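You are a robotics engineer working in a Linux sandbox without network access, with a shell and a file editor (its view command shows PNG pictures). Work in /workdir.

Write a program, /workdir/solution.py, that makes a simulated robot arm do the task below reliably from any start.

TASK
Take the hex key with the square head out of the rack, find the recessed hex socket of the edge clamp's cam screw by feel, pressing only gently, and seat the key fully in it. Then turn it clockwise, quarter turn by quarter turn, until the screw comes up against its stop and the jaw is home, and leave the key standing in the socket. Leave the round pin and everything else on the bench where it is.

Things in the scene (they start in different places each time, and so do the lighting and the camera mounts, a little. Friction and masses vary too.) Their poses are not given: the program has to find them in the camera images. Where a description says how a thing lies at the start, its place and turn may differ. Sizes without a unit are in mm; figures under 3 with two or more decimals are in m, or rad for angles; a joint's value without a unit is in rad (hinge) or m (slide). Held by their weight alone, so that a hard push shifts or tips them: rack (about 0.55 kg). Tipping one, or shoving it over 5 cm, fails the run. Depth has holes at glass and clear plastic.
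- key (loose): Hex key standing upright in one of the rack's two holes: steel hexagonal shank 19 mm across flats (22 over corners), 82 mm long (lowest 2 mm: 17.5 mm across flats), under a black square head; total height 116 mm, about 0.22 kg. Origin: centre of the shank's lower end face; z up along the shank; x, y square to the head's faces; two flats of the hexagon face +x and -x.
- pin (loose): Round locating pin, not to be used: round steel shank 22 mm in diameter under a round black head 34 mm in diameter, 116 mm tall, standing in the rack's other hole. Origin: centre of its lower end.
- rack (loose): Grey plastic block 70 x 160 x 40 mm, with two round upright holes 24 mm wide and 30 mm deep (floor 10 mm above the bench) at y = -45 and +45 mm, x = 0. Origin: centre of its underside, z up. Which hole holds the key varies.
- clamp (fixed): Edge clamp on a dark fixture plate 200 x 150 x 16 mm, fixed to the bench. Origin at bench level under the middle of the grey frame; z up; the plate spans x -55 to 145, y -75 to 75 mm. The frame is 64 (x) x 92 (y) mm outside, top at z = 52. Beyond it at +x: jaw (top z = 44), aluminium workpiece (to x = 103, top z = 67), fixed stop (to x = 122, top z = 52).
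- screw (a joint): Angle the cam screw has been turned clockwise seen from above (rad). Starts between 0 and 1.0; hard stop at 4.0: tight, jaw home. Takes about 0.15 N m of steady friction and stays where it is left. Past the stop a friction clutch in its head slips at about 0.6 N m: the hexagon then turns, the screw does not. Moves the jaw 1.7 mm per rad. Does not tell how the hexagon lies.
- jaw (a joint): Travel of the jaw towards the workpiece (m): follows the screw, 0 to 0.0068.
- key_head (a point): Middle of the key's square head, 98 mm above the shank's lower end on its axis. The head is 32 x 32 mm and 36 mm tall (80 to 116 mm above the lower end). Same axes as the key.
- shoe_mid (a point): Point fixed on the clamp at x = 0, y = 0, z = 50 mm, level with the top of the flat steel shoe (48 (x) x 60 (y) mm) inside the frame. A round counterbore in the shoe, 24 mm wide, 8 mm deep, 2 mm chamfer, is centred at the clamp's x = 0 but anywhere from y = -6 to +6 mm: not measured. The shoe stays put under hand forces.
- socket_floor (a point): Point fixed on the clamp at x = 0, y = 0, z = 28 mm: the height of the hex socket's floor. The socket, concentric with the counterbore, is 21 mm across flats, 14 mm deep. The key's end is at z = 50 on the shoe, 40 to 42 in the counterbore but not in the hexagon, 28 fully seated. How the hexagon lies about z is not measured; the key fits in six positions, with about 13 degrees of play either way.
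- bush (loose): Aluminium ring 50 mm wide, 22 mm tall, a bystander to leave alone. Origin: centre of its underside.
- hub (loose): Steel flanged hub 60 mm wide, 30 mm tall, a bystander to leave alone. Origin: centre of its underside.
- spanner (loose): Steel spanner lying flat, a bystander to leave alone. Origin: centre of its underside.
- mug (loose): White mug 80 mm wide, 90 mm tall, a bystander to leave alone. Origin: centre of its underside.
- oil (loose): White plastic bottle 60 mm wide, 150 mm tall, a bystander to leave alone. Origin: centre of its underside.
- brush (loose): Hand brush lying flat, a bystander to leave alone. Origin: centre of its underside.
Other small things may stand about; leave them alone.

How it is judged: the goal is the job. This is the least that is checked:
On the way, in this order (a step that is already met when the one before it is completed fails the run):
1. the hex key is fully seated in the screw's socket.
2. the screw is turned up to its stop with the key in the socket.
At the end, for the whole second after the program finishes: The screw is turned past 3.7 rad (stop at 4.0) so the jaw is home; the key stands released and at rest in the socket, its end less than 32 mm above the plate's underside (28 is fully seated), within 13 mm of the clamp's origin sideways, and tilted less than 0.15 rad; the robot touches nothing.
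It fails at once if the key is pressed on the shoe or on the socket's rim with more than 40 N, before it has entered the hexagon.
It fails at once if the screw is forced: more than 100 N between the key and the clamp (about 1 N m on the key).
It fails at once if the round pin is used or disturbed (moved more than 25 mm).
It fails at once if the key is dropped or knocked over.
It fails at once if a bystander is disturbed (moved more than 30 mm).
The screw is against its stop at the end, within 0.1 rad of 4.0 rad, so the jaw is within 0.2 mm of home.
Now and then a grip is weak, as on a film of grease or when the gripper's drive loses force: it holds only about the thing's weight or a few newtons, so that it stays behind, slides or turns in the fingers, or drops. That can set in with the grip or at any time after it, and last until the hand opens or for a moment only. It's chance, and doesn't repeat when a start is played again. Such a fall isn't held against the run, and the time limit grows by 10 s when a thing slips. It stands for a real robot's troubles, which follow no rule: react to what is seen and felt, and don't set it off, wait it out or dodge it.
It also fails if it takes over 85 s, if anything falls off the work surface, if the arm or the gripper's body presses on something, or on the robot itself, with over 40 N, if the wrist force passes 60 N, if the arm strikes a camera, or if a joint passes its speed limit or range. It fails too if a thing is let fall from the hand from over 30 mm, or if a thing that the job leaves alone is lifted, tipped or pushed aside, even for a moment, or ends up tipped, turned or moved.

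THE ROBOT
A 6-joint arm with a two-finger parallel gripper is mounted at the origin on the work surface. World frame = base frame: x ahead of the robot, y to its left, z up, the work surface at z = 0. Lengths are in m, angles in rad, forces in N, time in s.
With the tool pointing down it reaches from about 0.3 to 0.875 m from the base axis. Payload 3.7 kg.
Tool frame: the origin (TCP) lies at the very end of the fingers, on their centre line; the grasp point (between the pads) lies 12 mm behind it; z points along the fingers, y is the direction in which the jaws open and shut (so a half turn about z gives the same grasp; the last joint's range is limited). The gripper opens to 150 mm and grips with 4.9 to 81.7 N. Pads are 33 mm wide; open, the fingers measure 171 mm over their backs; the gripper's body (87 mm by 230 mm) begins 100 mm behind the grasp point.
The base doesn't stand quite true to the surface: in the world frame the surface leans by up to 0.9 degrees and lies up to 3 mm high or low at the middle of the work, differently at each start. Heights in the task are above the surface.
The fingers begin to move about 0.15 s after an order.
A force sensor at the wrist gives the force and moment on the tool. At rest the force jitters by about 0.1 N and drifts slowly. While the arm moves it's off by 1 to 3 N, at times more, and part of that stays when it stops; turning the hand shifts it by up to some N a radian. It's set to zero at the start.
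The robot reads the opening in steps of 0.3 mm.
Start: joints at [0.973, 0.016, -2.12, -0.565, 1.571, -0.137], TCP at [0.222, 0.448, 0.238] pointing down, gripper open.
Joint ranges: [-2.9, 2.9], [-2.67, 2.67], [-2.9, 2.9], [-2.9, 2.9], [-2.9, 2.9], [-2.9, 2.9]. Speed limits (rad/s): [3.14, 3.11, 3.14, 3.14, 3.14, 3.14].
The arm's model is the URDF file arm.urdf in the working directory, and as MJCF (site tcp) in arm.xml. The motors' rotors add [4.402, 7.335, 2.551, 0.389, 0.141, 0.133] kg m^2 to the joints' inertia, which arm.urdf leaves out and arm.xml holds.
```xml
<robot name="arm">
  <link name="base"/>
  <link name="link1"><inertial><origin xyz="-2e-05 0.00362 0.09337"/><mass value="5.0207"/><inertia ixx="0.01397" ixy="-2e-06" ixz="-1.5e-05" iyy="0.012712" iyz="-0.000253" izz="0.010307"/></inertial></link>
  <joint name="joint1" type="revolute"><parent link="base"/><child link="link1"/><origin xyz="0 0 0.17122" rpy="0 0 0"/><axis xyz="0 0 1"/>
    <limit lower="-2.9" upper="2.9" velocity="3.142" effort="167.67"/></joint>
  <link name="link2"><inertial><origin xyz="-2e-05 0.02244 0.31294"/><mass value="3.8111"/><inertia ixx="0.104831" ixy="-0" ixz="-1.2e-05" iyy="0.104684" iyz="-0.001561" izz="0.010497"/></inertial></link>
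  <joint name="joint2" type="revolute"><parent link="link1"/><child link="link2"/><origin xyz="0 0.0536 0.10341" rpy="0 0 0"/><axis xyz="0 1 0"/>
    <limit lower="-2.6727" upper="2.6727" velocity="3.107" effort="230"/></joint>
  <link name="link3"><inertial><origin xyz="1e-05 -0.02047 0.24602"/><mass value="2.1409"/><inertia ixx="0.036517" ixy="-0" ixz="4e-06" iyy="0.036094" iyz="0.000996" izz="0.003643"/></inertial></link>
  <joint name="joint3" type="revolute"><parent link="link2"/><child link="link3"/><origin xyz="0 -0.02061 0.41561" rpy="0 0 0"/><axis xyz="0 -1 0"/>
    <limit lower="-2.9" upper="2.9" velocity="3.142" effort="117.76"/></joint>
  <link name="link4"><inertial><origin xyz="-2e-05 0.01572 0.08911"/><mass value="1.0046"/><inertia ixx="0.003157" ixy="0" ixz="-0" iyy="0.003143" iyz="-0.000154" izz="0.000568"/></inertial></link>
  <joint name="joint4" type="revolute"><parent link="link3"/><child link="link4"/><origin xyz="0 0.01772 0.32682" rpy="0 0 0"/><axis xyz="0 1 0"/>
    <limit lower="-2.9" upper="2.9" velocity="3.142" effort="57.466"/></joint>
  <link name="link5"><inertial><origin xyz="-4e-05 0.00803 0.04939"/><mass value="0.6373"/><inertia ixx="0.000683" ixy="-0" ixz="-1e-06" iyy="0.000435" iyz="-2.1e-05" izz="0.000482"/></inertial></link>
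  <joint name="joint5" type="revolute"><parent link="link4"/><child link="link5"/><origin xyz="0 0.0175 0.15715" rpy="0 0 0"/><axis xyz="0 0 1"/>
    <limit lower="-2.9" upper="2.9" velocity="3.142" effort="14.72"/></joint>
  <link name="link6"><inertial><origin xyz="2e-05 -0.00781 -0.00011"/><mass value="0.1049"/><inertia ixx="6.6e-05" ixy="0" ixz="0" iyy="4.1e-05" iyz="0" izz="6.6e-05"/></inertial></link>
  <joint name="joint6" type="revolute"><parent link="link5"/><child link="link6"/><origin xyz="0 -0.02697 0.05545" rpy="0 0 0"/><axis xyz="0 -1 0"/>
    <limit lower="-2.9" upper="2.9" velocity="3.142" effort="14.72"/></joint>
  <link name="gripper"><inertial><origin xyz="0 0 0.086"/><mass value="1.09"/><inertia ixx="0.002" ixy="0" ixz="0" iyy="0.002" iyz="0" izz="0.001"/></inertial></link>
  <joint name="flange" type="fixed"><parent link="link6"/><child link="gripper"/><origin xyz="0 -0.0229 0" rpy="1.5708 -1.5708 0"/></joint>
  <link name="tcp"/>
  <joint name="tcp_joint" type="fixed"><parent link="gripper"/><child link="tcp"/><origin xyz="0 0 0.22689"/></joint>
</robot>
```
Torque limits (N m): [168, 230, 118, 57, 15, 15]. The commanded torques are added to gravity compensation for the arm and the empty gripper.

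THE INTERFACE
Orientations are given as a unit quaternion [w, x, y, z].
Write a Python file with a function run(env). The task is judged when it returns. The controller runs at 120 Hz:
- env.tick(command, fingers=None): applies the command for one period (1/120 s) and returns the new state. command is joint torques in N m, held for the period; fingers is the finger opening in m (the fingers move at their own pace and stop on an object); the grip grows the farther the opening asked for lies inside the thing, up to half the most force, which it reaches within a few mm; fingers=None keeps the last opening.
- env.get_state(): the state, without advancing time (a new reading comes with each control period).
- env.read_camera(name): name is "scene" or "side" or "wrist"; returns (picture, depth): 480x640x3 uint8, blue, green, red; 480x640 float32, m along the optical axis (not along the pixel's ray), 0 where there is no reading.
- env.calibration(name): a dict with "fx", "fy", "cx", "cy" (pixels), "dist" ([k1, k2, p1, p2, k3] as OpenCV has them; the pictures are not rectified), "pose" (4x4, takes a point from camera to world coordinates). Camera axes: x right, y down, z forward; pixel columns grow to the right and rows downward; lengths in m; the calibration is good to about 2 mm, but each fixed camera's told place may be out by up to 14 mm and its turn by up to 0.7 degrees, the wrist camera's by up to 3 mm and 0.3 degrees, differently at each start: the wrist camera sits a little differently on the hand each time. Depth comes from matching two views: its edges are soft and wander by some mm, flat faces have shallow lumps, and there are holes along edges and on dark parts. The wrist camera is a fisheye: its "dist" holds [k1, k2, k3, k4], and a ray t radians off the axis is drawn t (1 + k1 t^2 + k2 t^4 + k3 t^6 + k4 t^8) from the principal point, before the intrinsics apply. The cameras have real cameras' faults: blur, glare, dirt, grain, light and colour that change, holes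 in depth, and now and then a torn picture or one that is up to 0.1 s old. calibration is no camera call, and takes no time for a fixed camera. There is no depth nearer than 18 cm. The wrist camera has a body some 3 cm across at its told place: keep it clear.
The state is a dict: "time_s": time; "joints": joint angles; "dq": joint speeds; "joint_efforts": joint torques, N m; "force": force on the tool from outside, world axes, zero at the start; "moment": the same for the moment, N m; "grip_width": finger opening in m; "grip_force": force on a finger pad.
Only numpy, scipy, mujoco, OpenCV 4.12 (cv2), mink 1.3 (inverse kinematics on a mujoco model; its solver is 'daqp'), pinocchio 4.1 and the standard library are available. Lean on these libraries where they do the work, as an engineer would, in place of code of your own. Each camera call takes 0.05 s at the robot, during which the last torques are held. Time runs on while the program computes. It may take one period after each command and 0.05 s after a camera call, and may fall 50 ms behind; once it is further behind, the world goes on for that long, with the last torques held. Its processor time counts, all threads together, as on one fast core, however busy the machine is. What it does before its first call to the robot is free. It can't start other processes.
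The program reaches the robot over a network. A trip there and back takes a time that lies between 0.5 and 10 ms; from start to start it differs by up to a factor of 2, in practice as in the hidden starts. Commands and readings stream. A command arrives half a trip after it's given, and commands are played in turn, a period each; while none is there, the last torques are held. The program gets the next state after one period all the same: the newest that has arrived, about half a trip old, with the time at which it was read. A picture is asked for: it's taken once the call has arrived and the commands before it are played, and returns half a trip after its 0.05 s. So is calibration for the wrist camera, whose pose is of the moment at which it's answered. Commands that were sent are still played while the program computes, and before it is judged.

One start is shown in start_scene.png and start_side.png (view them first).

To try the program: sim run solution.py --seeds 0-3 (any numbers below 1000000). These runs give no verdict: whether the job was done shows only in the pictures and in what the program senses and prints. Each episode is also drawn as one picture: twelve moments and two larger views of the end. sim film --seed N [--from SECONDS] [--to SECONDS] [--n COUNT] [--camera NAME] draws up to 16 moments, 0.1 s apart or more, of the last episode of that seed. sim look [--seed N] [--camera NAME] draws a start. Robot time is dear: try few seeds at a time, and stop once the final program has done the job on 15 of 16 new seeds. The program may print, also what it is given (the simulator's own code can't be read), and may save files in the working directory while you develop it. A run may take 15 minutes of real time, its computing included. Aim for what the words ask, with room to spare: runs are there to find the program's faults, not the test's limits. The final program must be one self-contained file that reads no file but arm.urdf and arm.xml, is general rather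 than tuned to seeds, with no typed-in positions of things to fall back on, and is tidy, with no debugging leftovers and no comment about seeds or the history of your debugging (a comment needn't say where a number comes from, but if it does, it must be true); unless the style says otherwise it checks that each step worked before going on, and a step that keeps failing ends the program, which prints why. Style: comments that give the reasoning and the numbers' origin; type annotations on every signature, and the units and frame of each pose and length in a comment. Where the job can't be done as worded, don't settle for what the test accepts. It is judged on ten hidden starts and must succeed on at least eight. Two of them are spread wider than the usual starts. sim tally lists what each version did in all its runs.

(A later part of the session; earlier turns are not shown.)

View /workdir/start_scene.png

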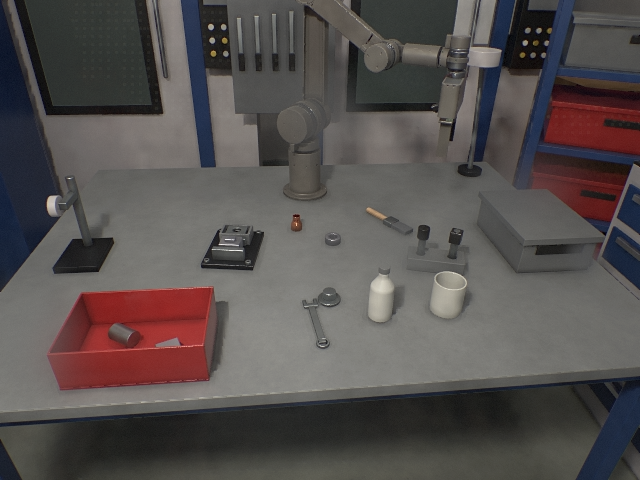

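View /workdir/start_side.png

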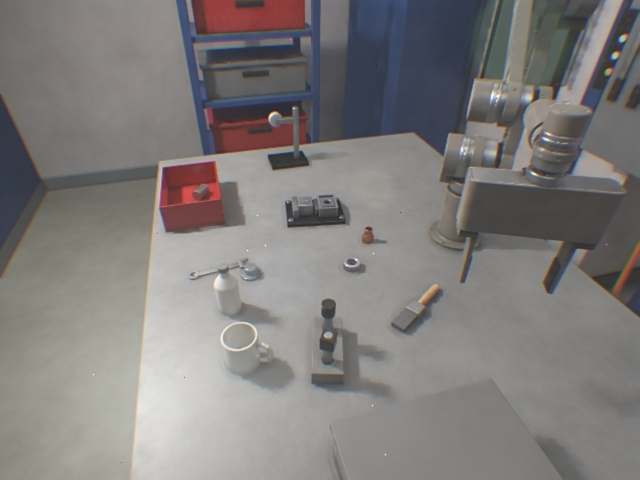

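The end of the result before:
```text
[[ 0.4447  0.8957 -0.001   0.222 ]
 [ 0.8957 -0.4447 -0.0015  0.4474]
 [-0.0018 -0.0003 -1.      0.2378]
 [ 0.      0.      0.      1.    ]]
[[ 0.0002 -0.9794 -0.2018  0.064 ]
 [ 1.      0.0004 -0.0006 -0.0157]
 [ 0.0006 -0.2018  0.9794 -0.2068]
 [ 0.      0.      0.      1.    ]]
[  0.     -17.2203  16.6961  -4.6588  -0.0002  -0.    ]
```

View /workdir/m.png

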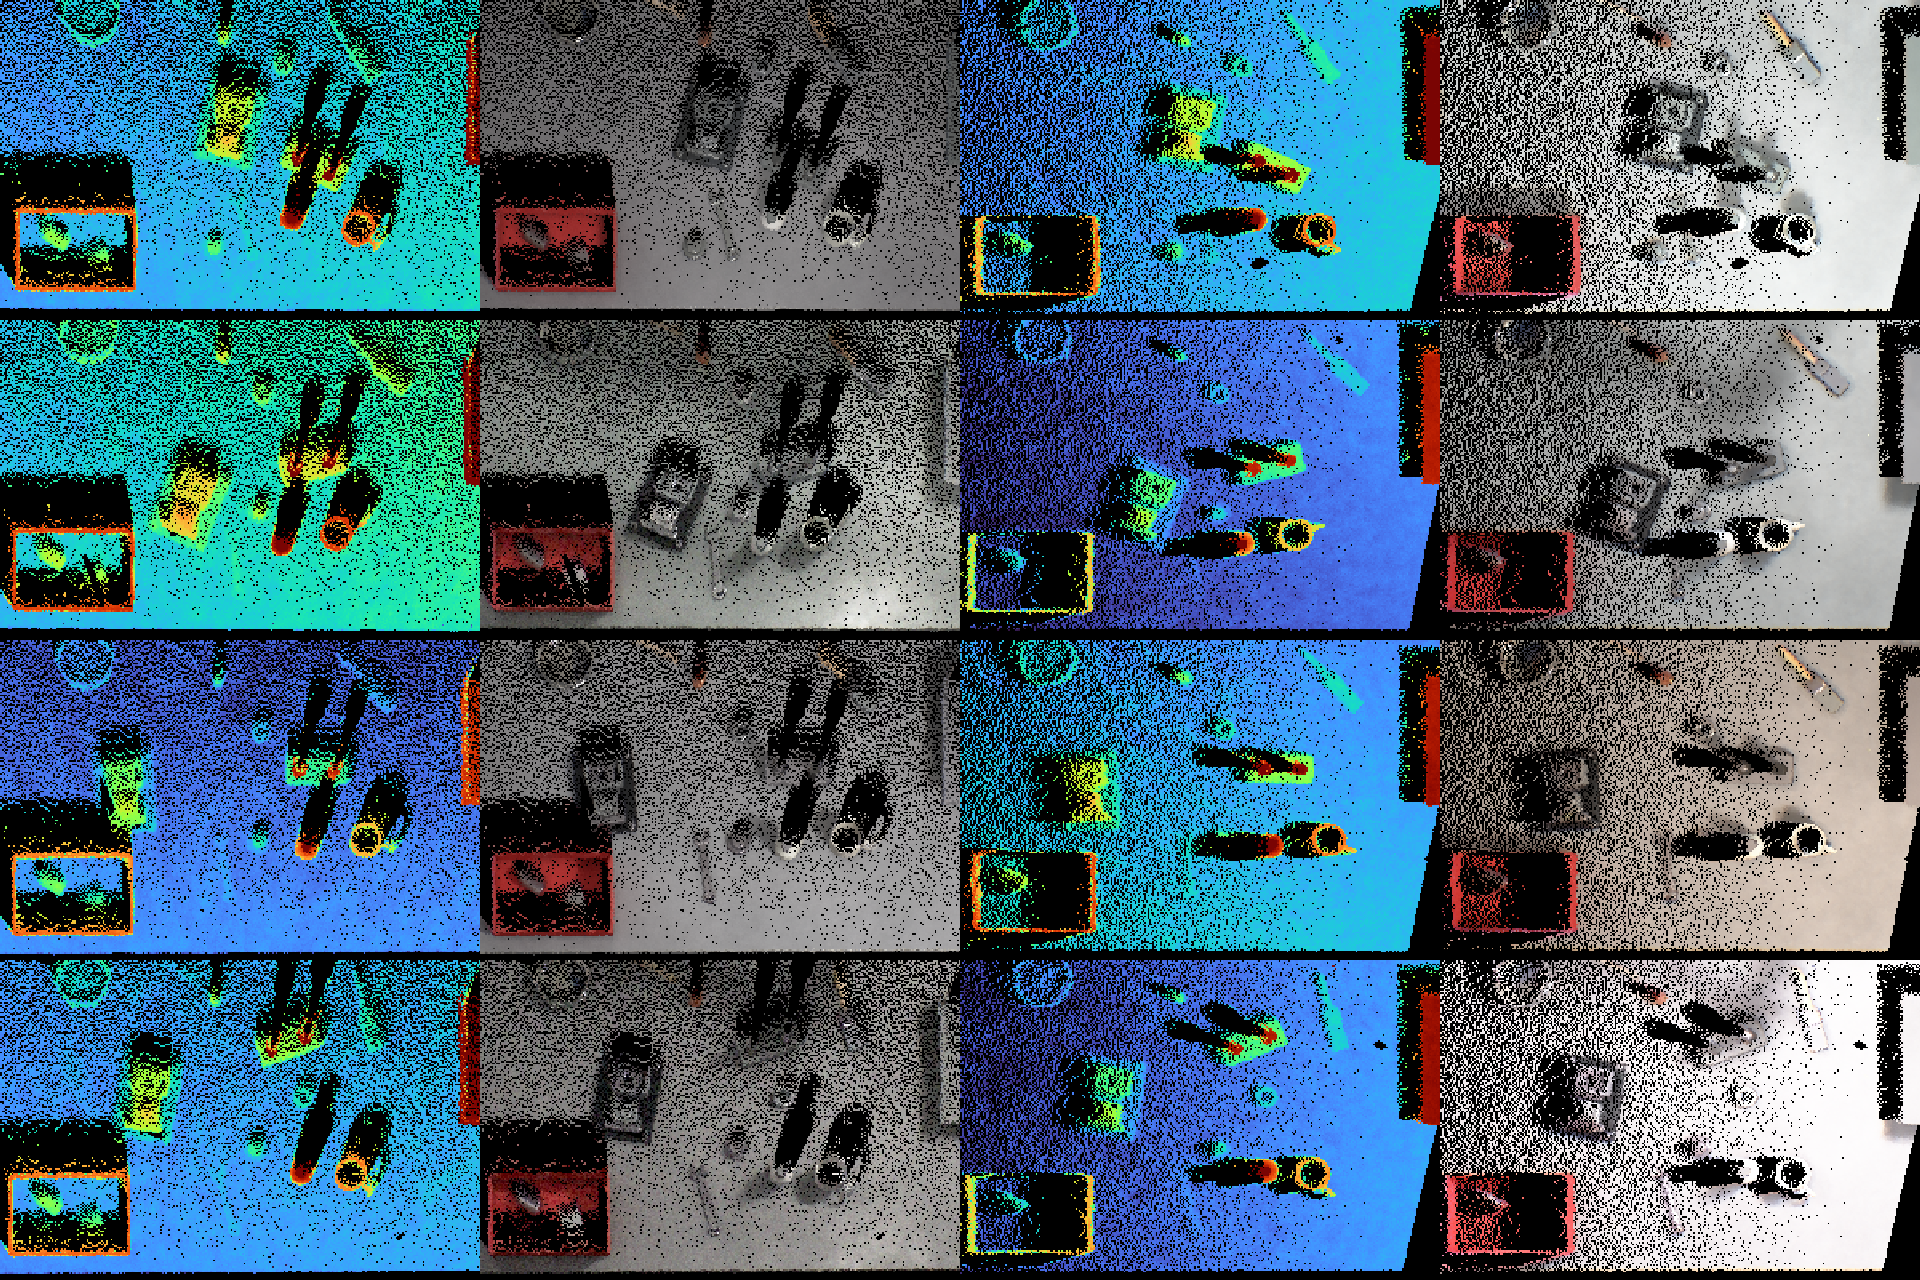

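```bash
cd /workdir; cat > lib.py <<'E'
import numpy as np,cv2,mujoco,mink,time
from scipy.spatial.transform import Rotation
cv2.setNumThreads(1)
DT=1/120
CLAMP=[(-.055,.145,-.075,.075,.016),(-.032,.032,-.046,.046,.052),(.032,.055,-.035,.035,.044),(.055,.103,-.04,.04,.062),(.103,.122,-.05,.05,.052)]
RACK=[(-.035,.035,-.08,.08,.04),(-.016,.016,-.061,-.029,.116),(-.016,.016,.029,.061,.116)]
def rays(c,fish,step=1):
    u,v=np.meshgrid(np.arange(0,640.,step),np.arange(0,480.,step))
    K=np.array([[c['fx'],0,c['cx']],[0,c['fy'],c['cy']],[0,0,1]])
    p=np.stack([u,v],-1).reshape(-1,1,2)
    n=(cv2.fisheye.undistortPoints if fish else cv2.undistortPoints)(p,K,np.array(c['dist'])).reshape(*u.shape,2)
    return np.dstack([n,np.ones(u.shape)])
def plane(p):
    p=p[abs(p[:,2])<.05][::7]
    A=np.c_[p[:,:2],np.ones(len(p))];co=np.array([0,0,np.median(p[:,2])])
    for tol in(.03,.015,.008,.005,.004,.003):
        k=abs(p[:,2]-A@co)<tol;co=np.linalg.lstsq(A[k],p[k,2],rcond=None)[0]
    return co
CELL=.006;X0,Y0=.1,-.7;NX,NY=150,234
def hmap(p):
    i=((p[:,0]-X0)/CELL).round().astype(int);j=((p[:,1]-Y0)/CELL).round().astype(int)
    k=(i>=0)&(i<NX)&(j>=0)&(j<NY)&(p[:,2]<.2)&(p[:,2]>-.02)
    H=np.full((NX,NY),-1,np.float32);np.maximum.at(H,(i[k],j[k]),p[k,2].astype(np.float32));return H
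BANDS=[-.02,.008,.027,.078,.128,.2]
def scores(H,boxes,yaws):
    r=np.arange(-31,32)*CELL;X,Y=np.meshgrid(r,r,indexing='ij')
    ch=[((H>a)&(H<=b)).astype(np.float32) for a,b in zip(BANDS,BANDS[1:])]
    out=[]
    for a in yaws:
        x=X*np.cos(a)+Y*np.sin(a);y=-X*np.sin(a)+Y*np.cos(a)
        T=np.zeros(X.shape,np.float32)
        for x0,x1,y0,y1,h in boxes:T[(x>x0)&(x<x1)&(y>y0)&(y<y1)]=h
        near=cv2.dilate(T,np.ones((7,7)))>0
        hi=cv2.dilate(T,np.ones((3,3)));lo=cv2.erode(T,np.ones((3,3)))
        s=0
        for c,a,b,w in zip(ch,BANDS,BANDS[1:],(.3,1,1,3,1)):
            k=np.where((T>a)&(T<=b),w,np.where((hi>a)&(lo<=b),0,-1))*near
            s=s+cv2.filter2D(c,-1,k.astype(np.float32),borderType=cv2.BORDER_CONSTANT)
        out.append(s/(T>0).sum())
    return np.array(out)
def coarse(views):
    Hs=[]
    for c,z in views:
        P=((rays(c,0)*z[...,None])@c['pose'][:3,:3].T+c['pose'][:3,3])[z>0]
        P=P[(P[:,0]>.1)&(P[:,0]<.95)&(abs(P[:,1])<.7)]
        co=plane(P);P[:,2]-=P[:,:2]@co[:2]+co[2];Hs.append(hmap(P))
    res=[]
    for boxes,yaws in((RACK,np.radians(np.arange(-90,90,10))),(CLAMP,np.radians(np.arange(-180,180,10)))):
        S=[scores(H,boxes,yaws) for H in Hs]
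        def best(s):
            a,i,j=np.unravel_index(s.argmax(),s.shape);m=s.max(0).copy();m[max(i-15,0):i+15,max(j-15,0):j+15]=-9
            return np.array([X0+i*CELL,Y0+j*CELL,yaws[a],s.max(),m.max()])
        tot=sum(np.array([cv2.GaussianBlur(cv2.dilate(k,np.ones((5,5))),(5,5),0) for k in s]) for s in S)
        res.append([best(tot)]+[best(s) for s in S])
    return res
def down(yaw): return Rotation.from_euler('xz',[np.pi,yaw]).as_matrix()
class Arm:
    def __init__(s,env):
        s.env=env;s.m=mujoco.MjModel.from_xml_path('arm.xml');s.m.opt.gravity[:]=0;s.d=mujoco.MjData(s.m)
        s.cfg=mink.Configuration(s.m);s.task=mink.FrameTask('tcp','site',1.,.3)
        s.st=env.get_state();s.q=s.st['joints'].copy();s.v=np.zeros(6);s.cfg.update(s.q);s.fk();s.p=s.pos.copy();s.R=s.rot.copy();s.I=np.zeros(6);s.log=[];s.w=18;s.tag=0;s.fing=None
        s.yaw=np.arctan2(s.R[1,0],s.R[0,0]);s.M=np.zeros((6,6))
    def fk(s):
        s.d.qpos[:]=s.st['joints'];s.d.qvel[:]=s.v;mujoco.mj_forward(s.m,s.d);s.pos=s.d.site_xpos[0].copy();s.rot=s.d.site_xmat[0].reshape(3,3).copy()
    def step(s,p,R):
        s.p=p;s.R=R
        s.task.set_target(mink.SE3.from_rotation_and_translation(mink.SO3.from_matrix(R),p))
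        v=mink.solve_ik(s.cfg,[s.task],DT,'daqp',1e-9);s.cfg.integrate_inplace(v,DT)
        a=np.clip((v-s.v)/DT,-15,15);e=s.q-s.st['joints'];ev=s.v-s.st['dq']
        s.I+=e*DT*s.w**2*4
        tau=np.zeros(6);mujoco.mj_mulM(s.m,s.d,tau,a+s.w**2*e+1.6*s.w*ev+s.I);tau+=s.d.qfrc_bias
        s.log.append(np.r_[s.st['time_s'],s.q,s.st['joints'],s.v,s.st['dq'],tau,s.st['force'],s.st['moment'],s.st['grip_width'],s.st['grip_force'],s.p,s.pos,s.st['joint_efforts'],s.tag])
        s.q=s.cfg.q.copy();s.v=v
        s.st=s.env.tick(tau,s.fing);s.fk()
    def move(s,p,yaw,T):
        p0=s.p.copy();y0=s.yaw;n=int(T/DT);E=Rotation.from_matrix(s.R@down(y0).T).as_rotvec()
        for k in range(1,n+1):
            u=k/n;u=u**3*(10-15*u+6*u*u);s.step(p0+u*(np.array(p)-p0),Rotation.from_rotvec(E*(1-u)).as_matrix()@down(y0+u*(yaw-y0)))
        s.yaw=yaw
    def wait(s,T):
        for k in range(int(T/DT)):s.step(s.p,s.R)
E
cat > t1.py <<'E'
from lib import *
import glob,pickle
np.set_printoptions(precision=3,suppress=True,linewidth=200)
for f in sorted(glob.glob('data/p0*')):
    d=pickle.load(open(f,'rb'));t=time.time()
    r=coarse([(d[n+'_c'],d[n][0][1]) for n in('scene','side')])
    print(f,time.time()-t);print(*r[0]);print(*r[1])
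E
python3 t1.py
```

```text
data/p0_1611587.pkl 1.2081687450408936
[ 0.616  0.182 -0.349  1.675  0.482] [ 0.616  0.182 -0.349  0.805  0.312] [ 0.616  0.188 -0.524  0.897  0.3  ]
[ 0.472 -0.016 -0.175  1.508  1.476] [ 0.556 -0.034  2.967  0.812  0.745] [ 0.478 -0.016 -0.175  0.699  0.664]
data/p0_1624937.pkl 1.1608288288116455
[0.562 0.176 0.175 1.678 0.636] [0.562 0.176 0.175 0.907 0.348] [0.562 0.176 0.349 0.781 0.336]
[ 0.616 -0.112 -0.349  1.514  1.453] [ 0.616 -0.112 -0.349  0.831  0.798] [ 0.616 -0.112 -0.349  0.682  0.639]
data/p0_1631803.pkl 1.1600291728973389
[0.52  0.2   0.    1.904 0.435] [0.526 0.194 0.    0.939 0.325] [0.52  0.206 0.    0.979 0.313]
[ 0.532 -0.286  0.     1.299  1.255] [ 0.532 -0.292  0.     0.649  0.635] [ 0.532 -0.28   0.     0.654  0.624]
data/p0_1635086.pkl 1.2455782890319824
[0.406 0.128 0.349 1.905 0.39 ] [0.412 0.122 0.349 0.843 0.278] [0.406 0.128 0.349 1.07  0.329]
[ 0.502 -0.22  -0.175  1.49   1.426] [ 0.502 -0.226 -0.175  0.786  0.757] [ 0.502 -0.214 -0.175  0.709  0.667]
data/p0_1636532.pkl 1.1707515716552734
[0.508 0.248 0.    1.66  0.477] [0.508 0.242 0.    0.962 0.252] [0.502 0.26  0.    0.729 0.29 ]
[ 0.472 -0.106 -0.175  1.486  1.447] [ 0.478 -0.112 -0.175  0.842  0.831] [ 0.466 -0.094 -0.175  0.664  0.632]
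data/p0_1639450.pkl 1.1951146125793457
[0.52  0.182 0.    1.822 0.529] [0.514 0.182 0.    1.048 0.312] [0.532 0.188 0.    0.799 0.305]
[ 0.526 -0.112 -0.349  1.552  1.498] [ 0.514 -0.118 -0.349  0.851  0.844] [ 0.532 -0.112 -0.349  0.717  0.683]
data/p0_1640071.pkl 1.2112658023834229
[ 0.616  0.158 -0.175  1.645  0.406] [ 0.622  0.158 -0.175  0.904  0.189] [ 0.61   0.158 -0.175  0.749  0.32 ]
[ 0.55  -0.166  0.175  1.523  1.477] [ 0.562 -0.166  0.175  0.824  0.807] [ 0.544 -0.172  0.175  0.704  0.678]
data/p0_1646793.pkl 1.2034544944763184
[0.592 0.254 0.524 1.937 0.596] [0.586 0.254 0.524 1.027 0.383] [0.598 0.254 0.524 0.914 0.374]
[ 0.55  -0.25  -0.349  1.294  1.241] [ 0.544 -0.25  -0.349  0.593  0.556] [ 0.556 -0.25  -0.349  0.703  0.624]
```

```bash
cd /workdir; cat > p1_tail.py <<'E'
import pickle
def run(env):
    d={}
    views=[(env.calibration(n),env.read_camera(n)[1]) for n in('scene','side')]
    r=coarse(views);rk=r[0][0];cl=r[1][0];print(rk,cl)
    A=Arm(env);print(A.st['time_s'],A.st['joints']);d['shots']=[]
    def shot():
        A.wait(.4);c=env.calibration('wrist');im=env.read_camera('wrist');d['shots'].append((c,im,A.st['joints'],A.pos,A.rot));A.wait(.05)
    def over(xy,z,yaw,T,off=.05):
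        A.move([xy[0]-off*np.cos(yaw),xy[1]-off*np.sin(yaw),z],yaw,T)
    over(rk,.22,0,2);shot()
    over(rk,.14,0,1);shot()
    over(rk,.22,0,.8)
    mid=cl[:2]+.045*np.array([np.cos(cl[2]),np.sin(cl[2])])
    over(mid,.22,0,1.5);over(mid,.11,0,1);shot()
    over(cl,.09,1.3,1.3);shot()
    over(cl,.09,1.3-np.pi,2.4);shot()
    A.tag=1
    for dv in ([.01,0,0],[0,.01,0],[0,0,.01]):
        A.move(A.p+dv,A.yaw,.8);A.move(A.p-dv,A.yaw,.8)
    d['log']=np.array(A.log);d['r']=r
    pickle.dump(d,open('data/p1_%d.pkl'%int(views[0][0]['pose'][0,3]*1e6),'wb'))
E
cat lib.py p1_tail.py > probe1.py; sim run probe1.py --seeds 4-5
```

```text
seed 4: ran (19.83 s, 1.12 s of it while the program computed)
  peaks (forces smoothed over 0.04 s; joint_speed as a share of its limit): {'wrist_N': 1.6, 'joint_speed': 0.82}
  printed:
    [0.592      0.248      0.52359878 1.85686521 0.58867065] [ 0.55       -0.25       -0.34906585  1.27126351  1.22043814]
    1.225 [ 0.97320279  0.01640226 -2.12047054 -0.56426467  1.57080397 -0.13680141]
seed 5: ran (19.86 s, 1.15 s of it while the program computed)
  peaks (forces smoothed over 0.04 s; joint_speed as a share of its limit): {'wrist_N': 1.23, 'joint_speed': 0.82}
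  printed:
    [0.406      0.122      0.34906585 1.81471649 0.41557226] [ 0.502      -0.22       -0.17453293  1.50412662  1.45051025]
    1.25 [ 0.97320168  0.01641086 -2.12046346 -0.56427013  1.57080477 -0.13679955]
seed 4 drawn, picture: /workdir/pics/film_10_4.png
seed 5 drawn, picture: /workdir/pics/film_10_5.png
2 run
```

```bash
cd /workdir; cat > plot.py <<'E'
import numpy as np,cv2
COL=[(0,0,220),(0,150,0),(220,0,0),(0,160,220),(180,0,180),(160,160,0)]
def plot(t,panels,fn='m.png',W=1800,H=210):
    out=[]
    for name,Y in panels:
        Y=np.asarray(Y).reshape(len(t),-1);im=np.full((H,W,3),255,np.uint8);lo,hi=Y.min(),Y.max()+1e-9
        X=lambda t:70+(t-T0)/(T1-T0)*(W-80);T0,T1=t[0],t[-1];V=lambda y:H-15-(y-lo)/(hi-lo)*(H-30)
        st=1 if T1-T0<30 else 2
        for k in np.arange(np.ceil(T0),T1,st):cv2.line(im,(int(X(k)),0),(int(X(k)),H),(225,)*3);cv2.putText(im,'%d'%k,(int(X(k)),H-2),0,.4,(0,0,0))
        for y in np.linspace(lo,hi,5):cv2.line(im,(70,int(V(y))),(W,int(V(y))),(225,)*3);cv2.putText(im,'%.4g'%y,(2,int(V(y))+4),0,.4,(0,0,0))
        for i in range(Y.shape[1]):cv2.polylines(im,[np.c_[X(t),V(Y[:,i])].astype(np.int32)],False,COL[i%6])
        cv2.putText(im,name,(80,14),0,.55,(0,0,0));out.append(im)
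    cv2.imwrite(fn,np.vstack(out))
E
cat > t2.py <<'E'
from plot import *
import glob,pickle
rows=[]
for f in sorted(glob.glob('data/p1*')):
    d=pickle.load(open(f,'rb'));L=d['log']
    rows.append(np.hstack([s[1][0][110:300,230:430] for s in d['shots']]))
    def dc(s):
        z=s[1][1][110:300,230:430];c=cv2.applyColorMap(np.clip((s[0]['pose'][2,3]+.02-z)/.16*255,0,255).astype(np.uint8),cv2.COLORMAP_TURBO);c[z==0]=0;return c
    rows.append(np.hstack([dc(s) for s in d['shots']]))
cv2.imwrite('m2.png',cv2.resize(np.vstack(rows),None,fx=2,fy=2,interpolation=cv2.INTER_CUBIC))
plot(L[:,0],[('e123 mrad',(L[:,1:4]-L[:,7:10])*1e3),('e456',(L[:,4:7]-L[:,10:13])*1e3),('tau123',L[:,25:28]),('tau456',L[:,28:31]),('F',L[:,31:34]),('M',L[:,34:37]),('perr mm',(L[:,39:42]-L[:,42:45])*1e3)])
E
python3 t2.py
```

View /workdir/m.png

View /workdir/m2.png

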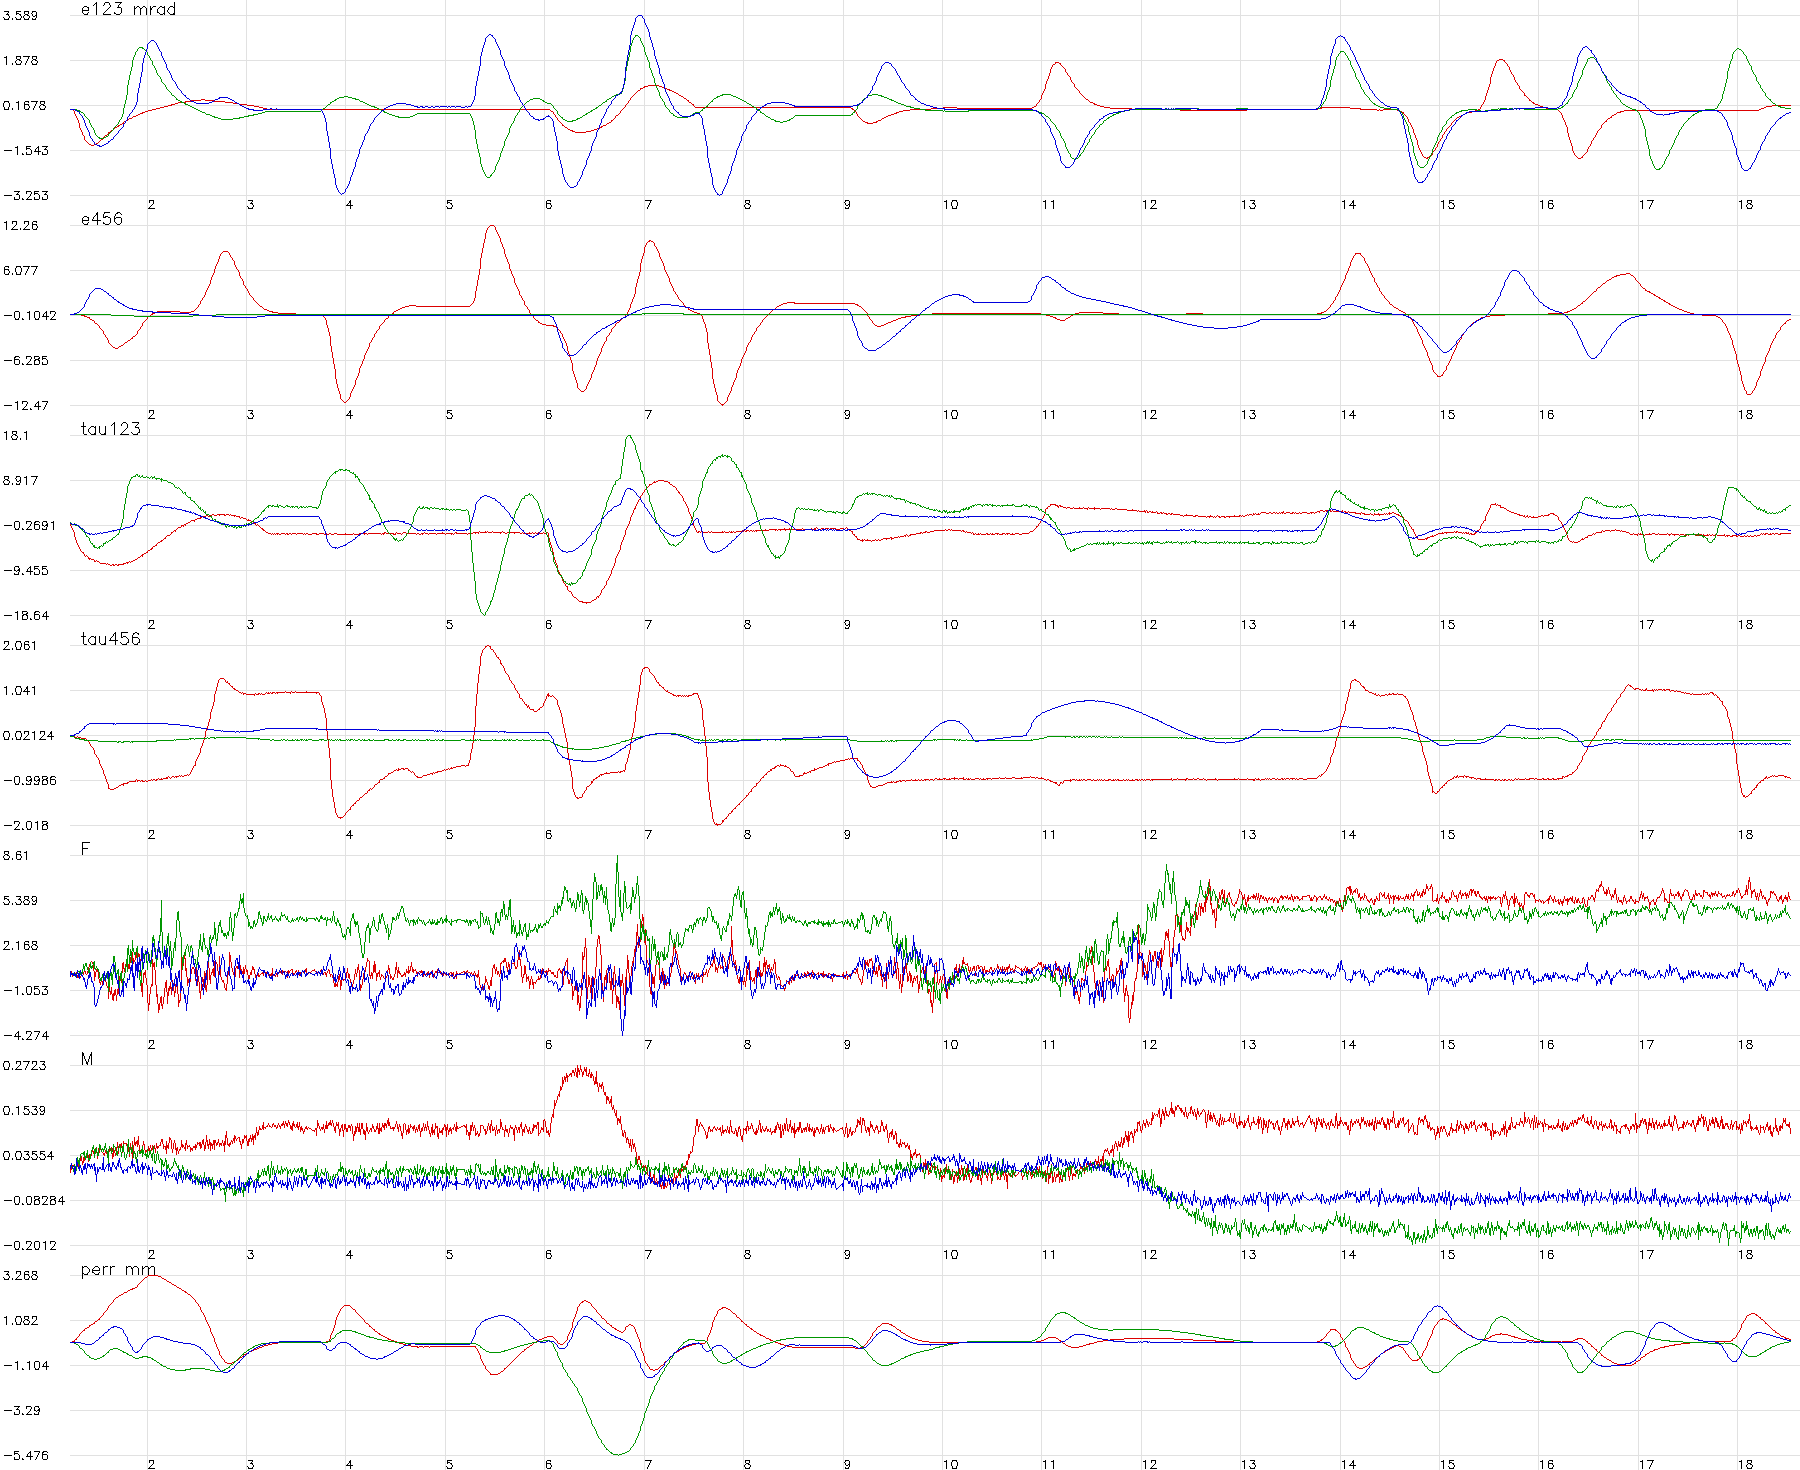

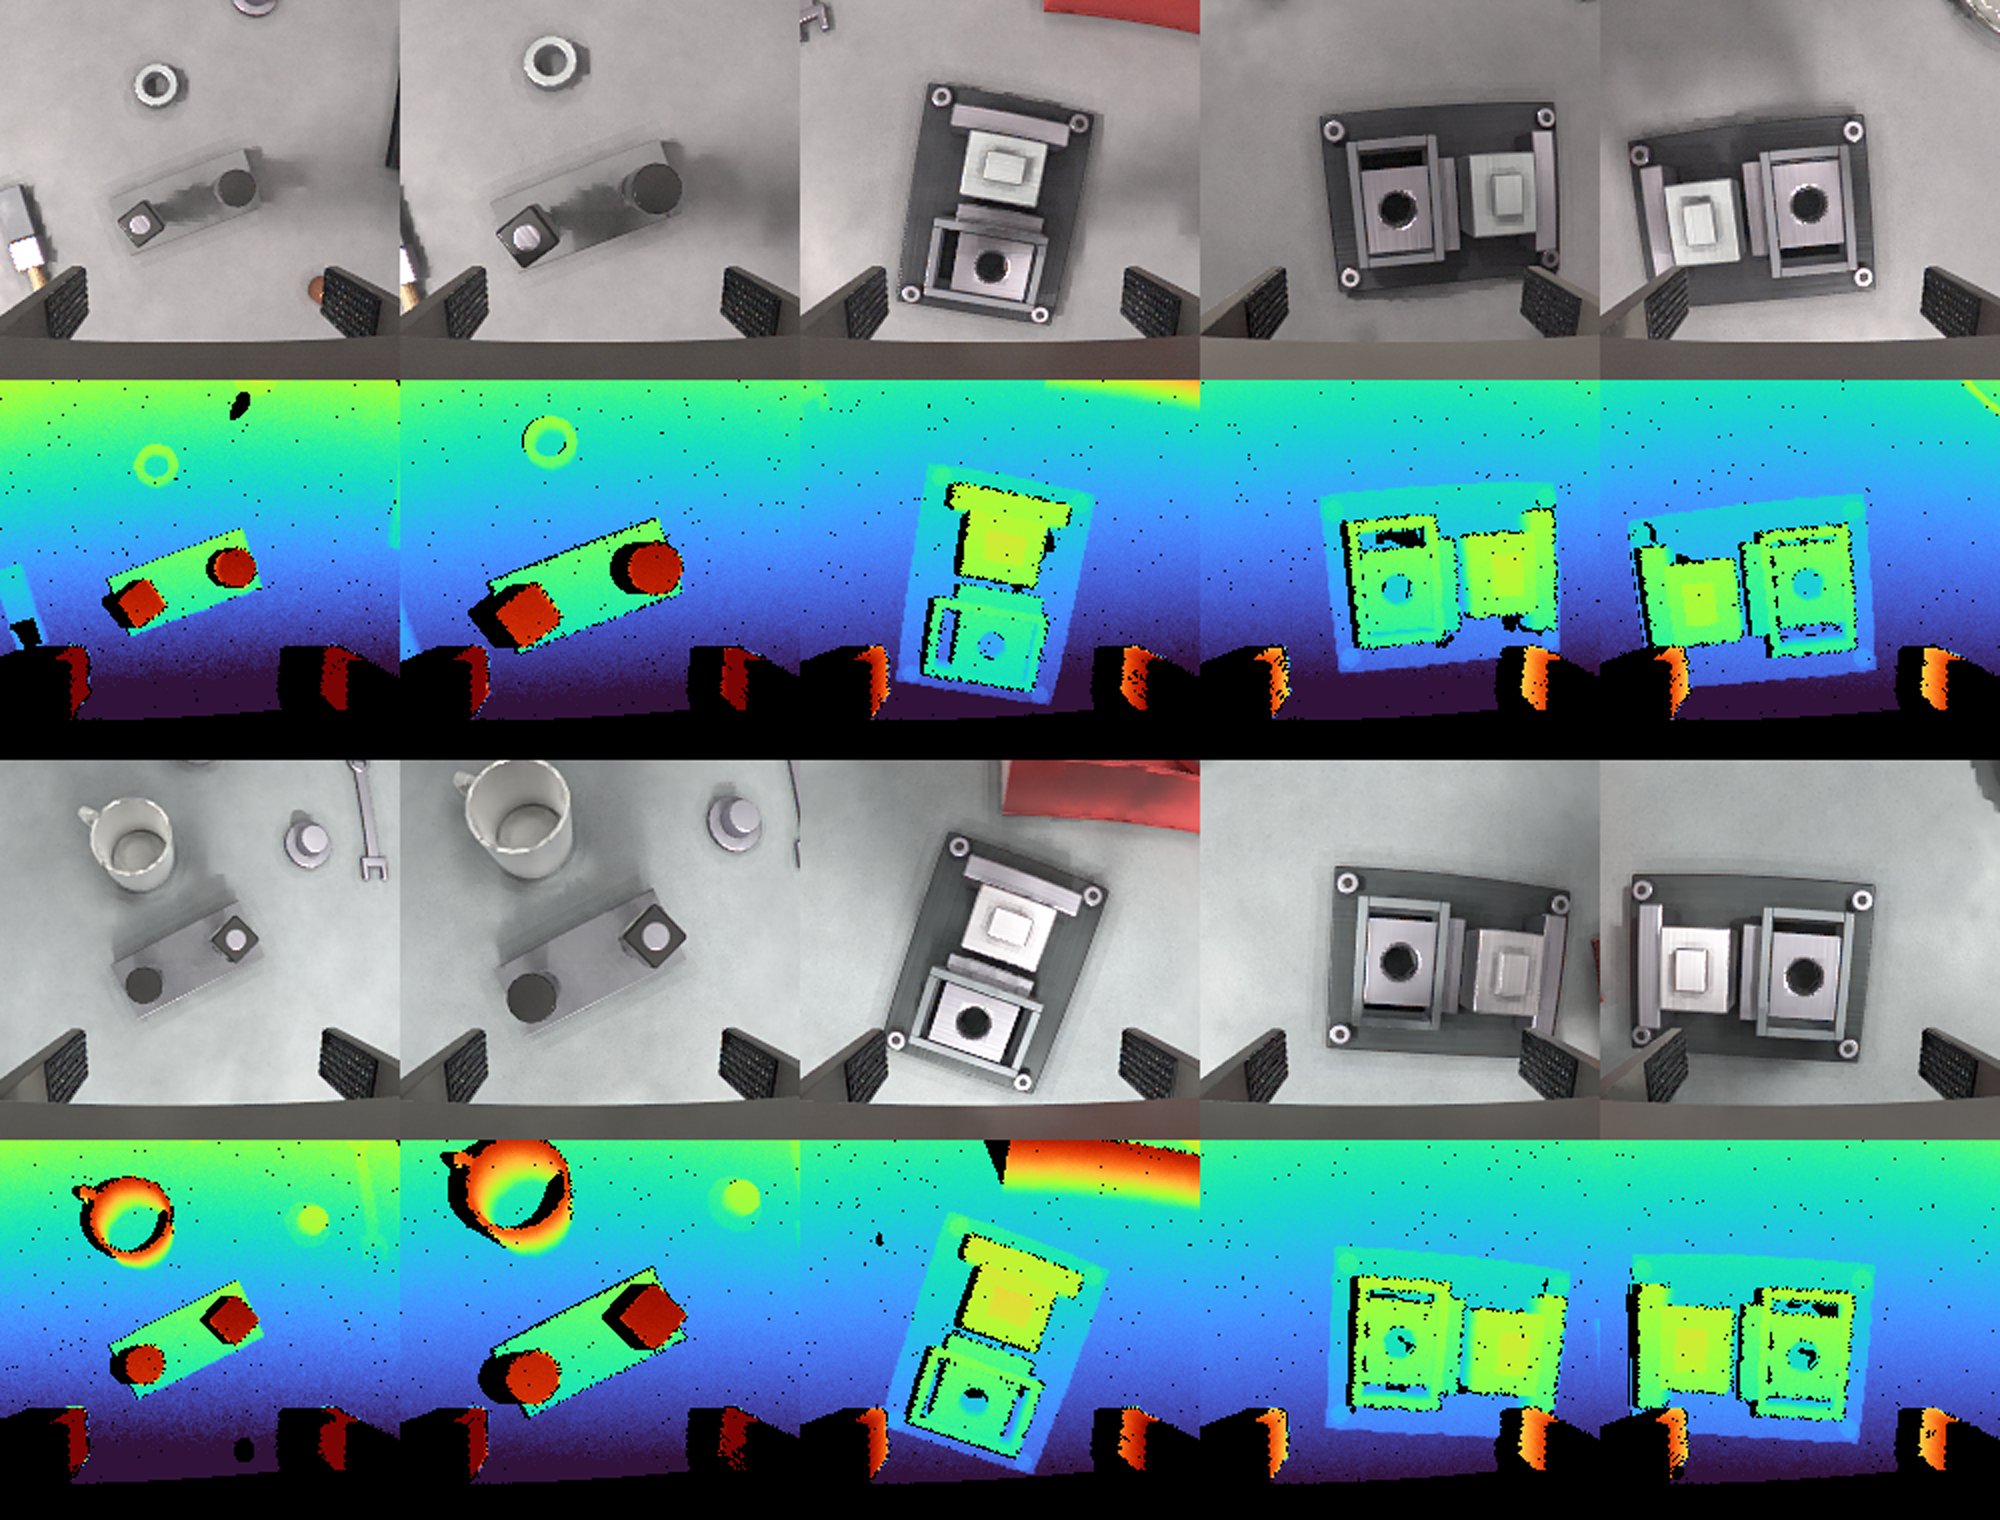

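```bash
cd /workdir; cat > t3.py <<'E'
from lib import *
import glob,pickle
from scipy.signal import savgol_filter as sg
np.set_printoptions(precision=4,suppress=True,linewidth=200)
m=mujoco.MjModel.from_xml_path('arm.xml');m.opt.gravity[:]=0;D=mujoco.MjData(m)
rows=[]
for f in sorted(glob.glob('data/p1*')):
    d=pickle.load(open(f,'rb'));L=d['log'];q=L[:,7:13];v=L[:,19:25];a=sg(v,11,2,deriv=1,delta=DT,axis=0);T=[]
    print(np.unique(np.diff(L[:,0]).round(3),return_counts=True))
    for i in range(len(L)):
        D.qpos[:]=q[i];D.qvel[:]=v[i];D.qacc[:]=a[i];mujoco.mj_inverse(m,D);T.append(D.qfrc_inverse.copy())
    r=np.roll(L[:,25:31],2,0)-np.array(T)
    for j in range(6):
        k=abs(v[:,j])>.01
        if k.sum()<10:continue
        A=np.c_[np.sign(v[k,j]),v[k,j],np.ones(k.sum())];c=np.linalg.lstsq(A,r[k,j],rcond=None)[0];print(j,c,np.std(r[k,j]-A@c))
    row=[];row2=[]
    for n,(c,(im,z),q,pos,rot) in enumerate(d['shots']):
        P=((rays(c,1)*z[...,None])@c['pose'][:3,:3].T+c['pose'][:3,3])[90:285,170:470][z[90:285,170:470]>0]
        co=plane(P);ctr=d['r'][n>1][0][:2];h=.116 if n<2 else .05
        P[:,2]-=P[:,:2]@co[:2]+co[2]
        z0=ctr@co[:2]+co[2]
        k=(abs(P[:,2]-h)<.005)&(np.linalg.norm(P[:,:2]-ctr,axis=1)<(.07 if n<2 else .024))
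        print(n,co,z0,np.median(P[k,2]),np.std(P[k,2]))
        g=(np.arange(400)-200)*.0004;X,Y=np.meshgrid(g+ctr[0],g+ctr[1],indexing='ij');W=np.stack([X,Y,X*co[0]+Y*co[1]+co[2]+h],-1).reshape(-1,3)
        C=(W-c['pose'][:3,3])@c['pose'][:3,:3];K=np.array([[c['fx'],0,c['cx']],[0,c['fy'],c['cy']],[0,0,1]])
        uv=cv2.fisheye.distortPoints((C[:,:2]/C[:,2:]).reshape(-1,1,2),K,c['dist']).reshape(400,400,2).astype(np.float32)
        o=cv2.remap(im,uv,None,cv2.INTER_CUBIC);cv2.drawMarker(o,(200,200),(0,255,0));row.append(o.copy())
        for p in P[abs(P[:,2]-h)<.004]:cv2.circle(o,tuple((((p[:2]-ctr)/.0004)+200).astype(int)[::-1].tolist()),1,(0,0,255))
        row2.append(o)
    rows+=[np.hstack(row),np.hstack(row2)]
cv2.imwrite('m.png',np.vstack(rows))
E
python3 t3.py
```

View /workdir/m.png

```text
(array([0.008, 0.058, 0.067]), array([2040,    4,    1]))
0 [2.1562 2.4805 0.0468] 0.15742272315883382
1 [ 3.7578  5.2874 -0.03  ] 0.42195460315538696
2 [ 1.4054  1.7687 -0.0091] 0.1094420533590869
3 [0.9832 0.7134 0.0013] 0.0337746466651181
5 [ 0.1793  0.1279 -0.0013] 0.011200503460550675
0 [ 0.0004  0.0135 -0.0029] -0.0011213108867688252 0.11698769712086277 0.0030435329513329714
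1 [ 0.0005  0.0133 -0.0028] -0.0009701166040411721 0.11729791792569265 0.0026827827255864346
2 [ 0.0008  0.0134 -0.0029] -0.005456197293970005 0.04989545887163383 0.0011859759051171233
3 [-0.0007  0.014  -0.002 ] -0.0053886943029974425 0.04980949793273053 0.001124853630727295
4 [-0.0005  0.0118 -0.0025] -0.0053816380893598565 0.04987093770053817 0.0012069657049102315
(array([0.008, 0.058, 0.067]), array([2040,    4,    1]))
0 [2.1447 2.5459 0.0554] 0.1690540624173037
1 [ 3.8294  6.0795 -0.0834] 0.34383965276455436
2 [ 1.4101  2.0684 -0.0183] 0.12107282532636877
3 [0.9852 0.7087 0.0009] 0.02728434760749675
5 [ 0.1785  0.1284 -0.0013] 0.010975373744731844
0 [-0.0095 -0.0012  0.0049] -0.0010218687757242422 0.11825275454558554 0.002484611190619687
1 [-0.0094 -0.0012  0.0048] -0.0010271328686928712 0.1172016168177934 0.0026484717425754507
2 [-0.0093 -0.0012  0.0056] 0.0007817733563154055 0.0499033321519241 0.0011005429568433367
3 [-0.0107 -0.003   0.0059] 0.0007563371535363453 0.04988600473813738 0.0010659252570463854
4 [-0.0073 -0.0025  0.0042] 0.0007691172822716285 0.04976861623890628 0.0010354667232046224
```

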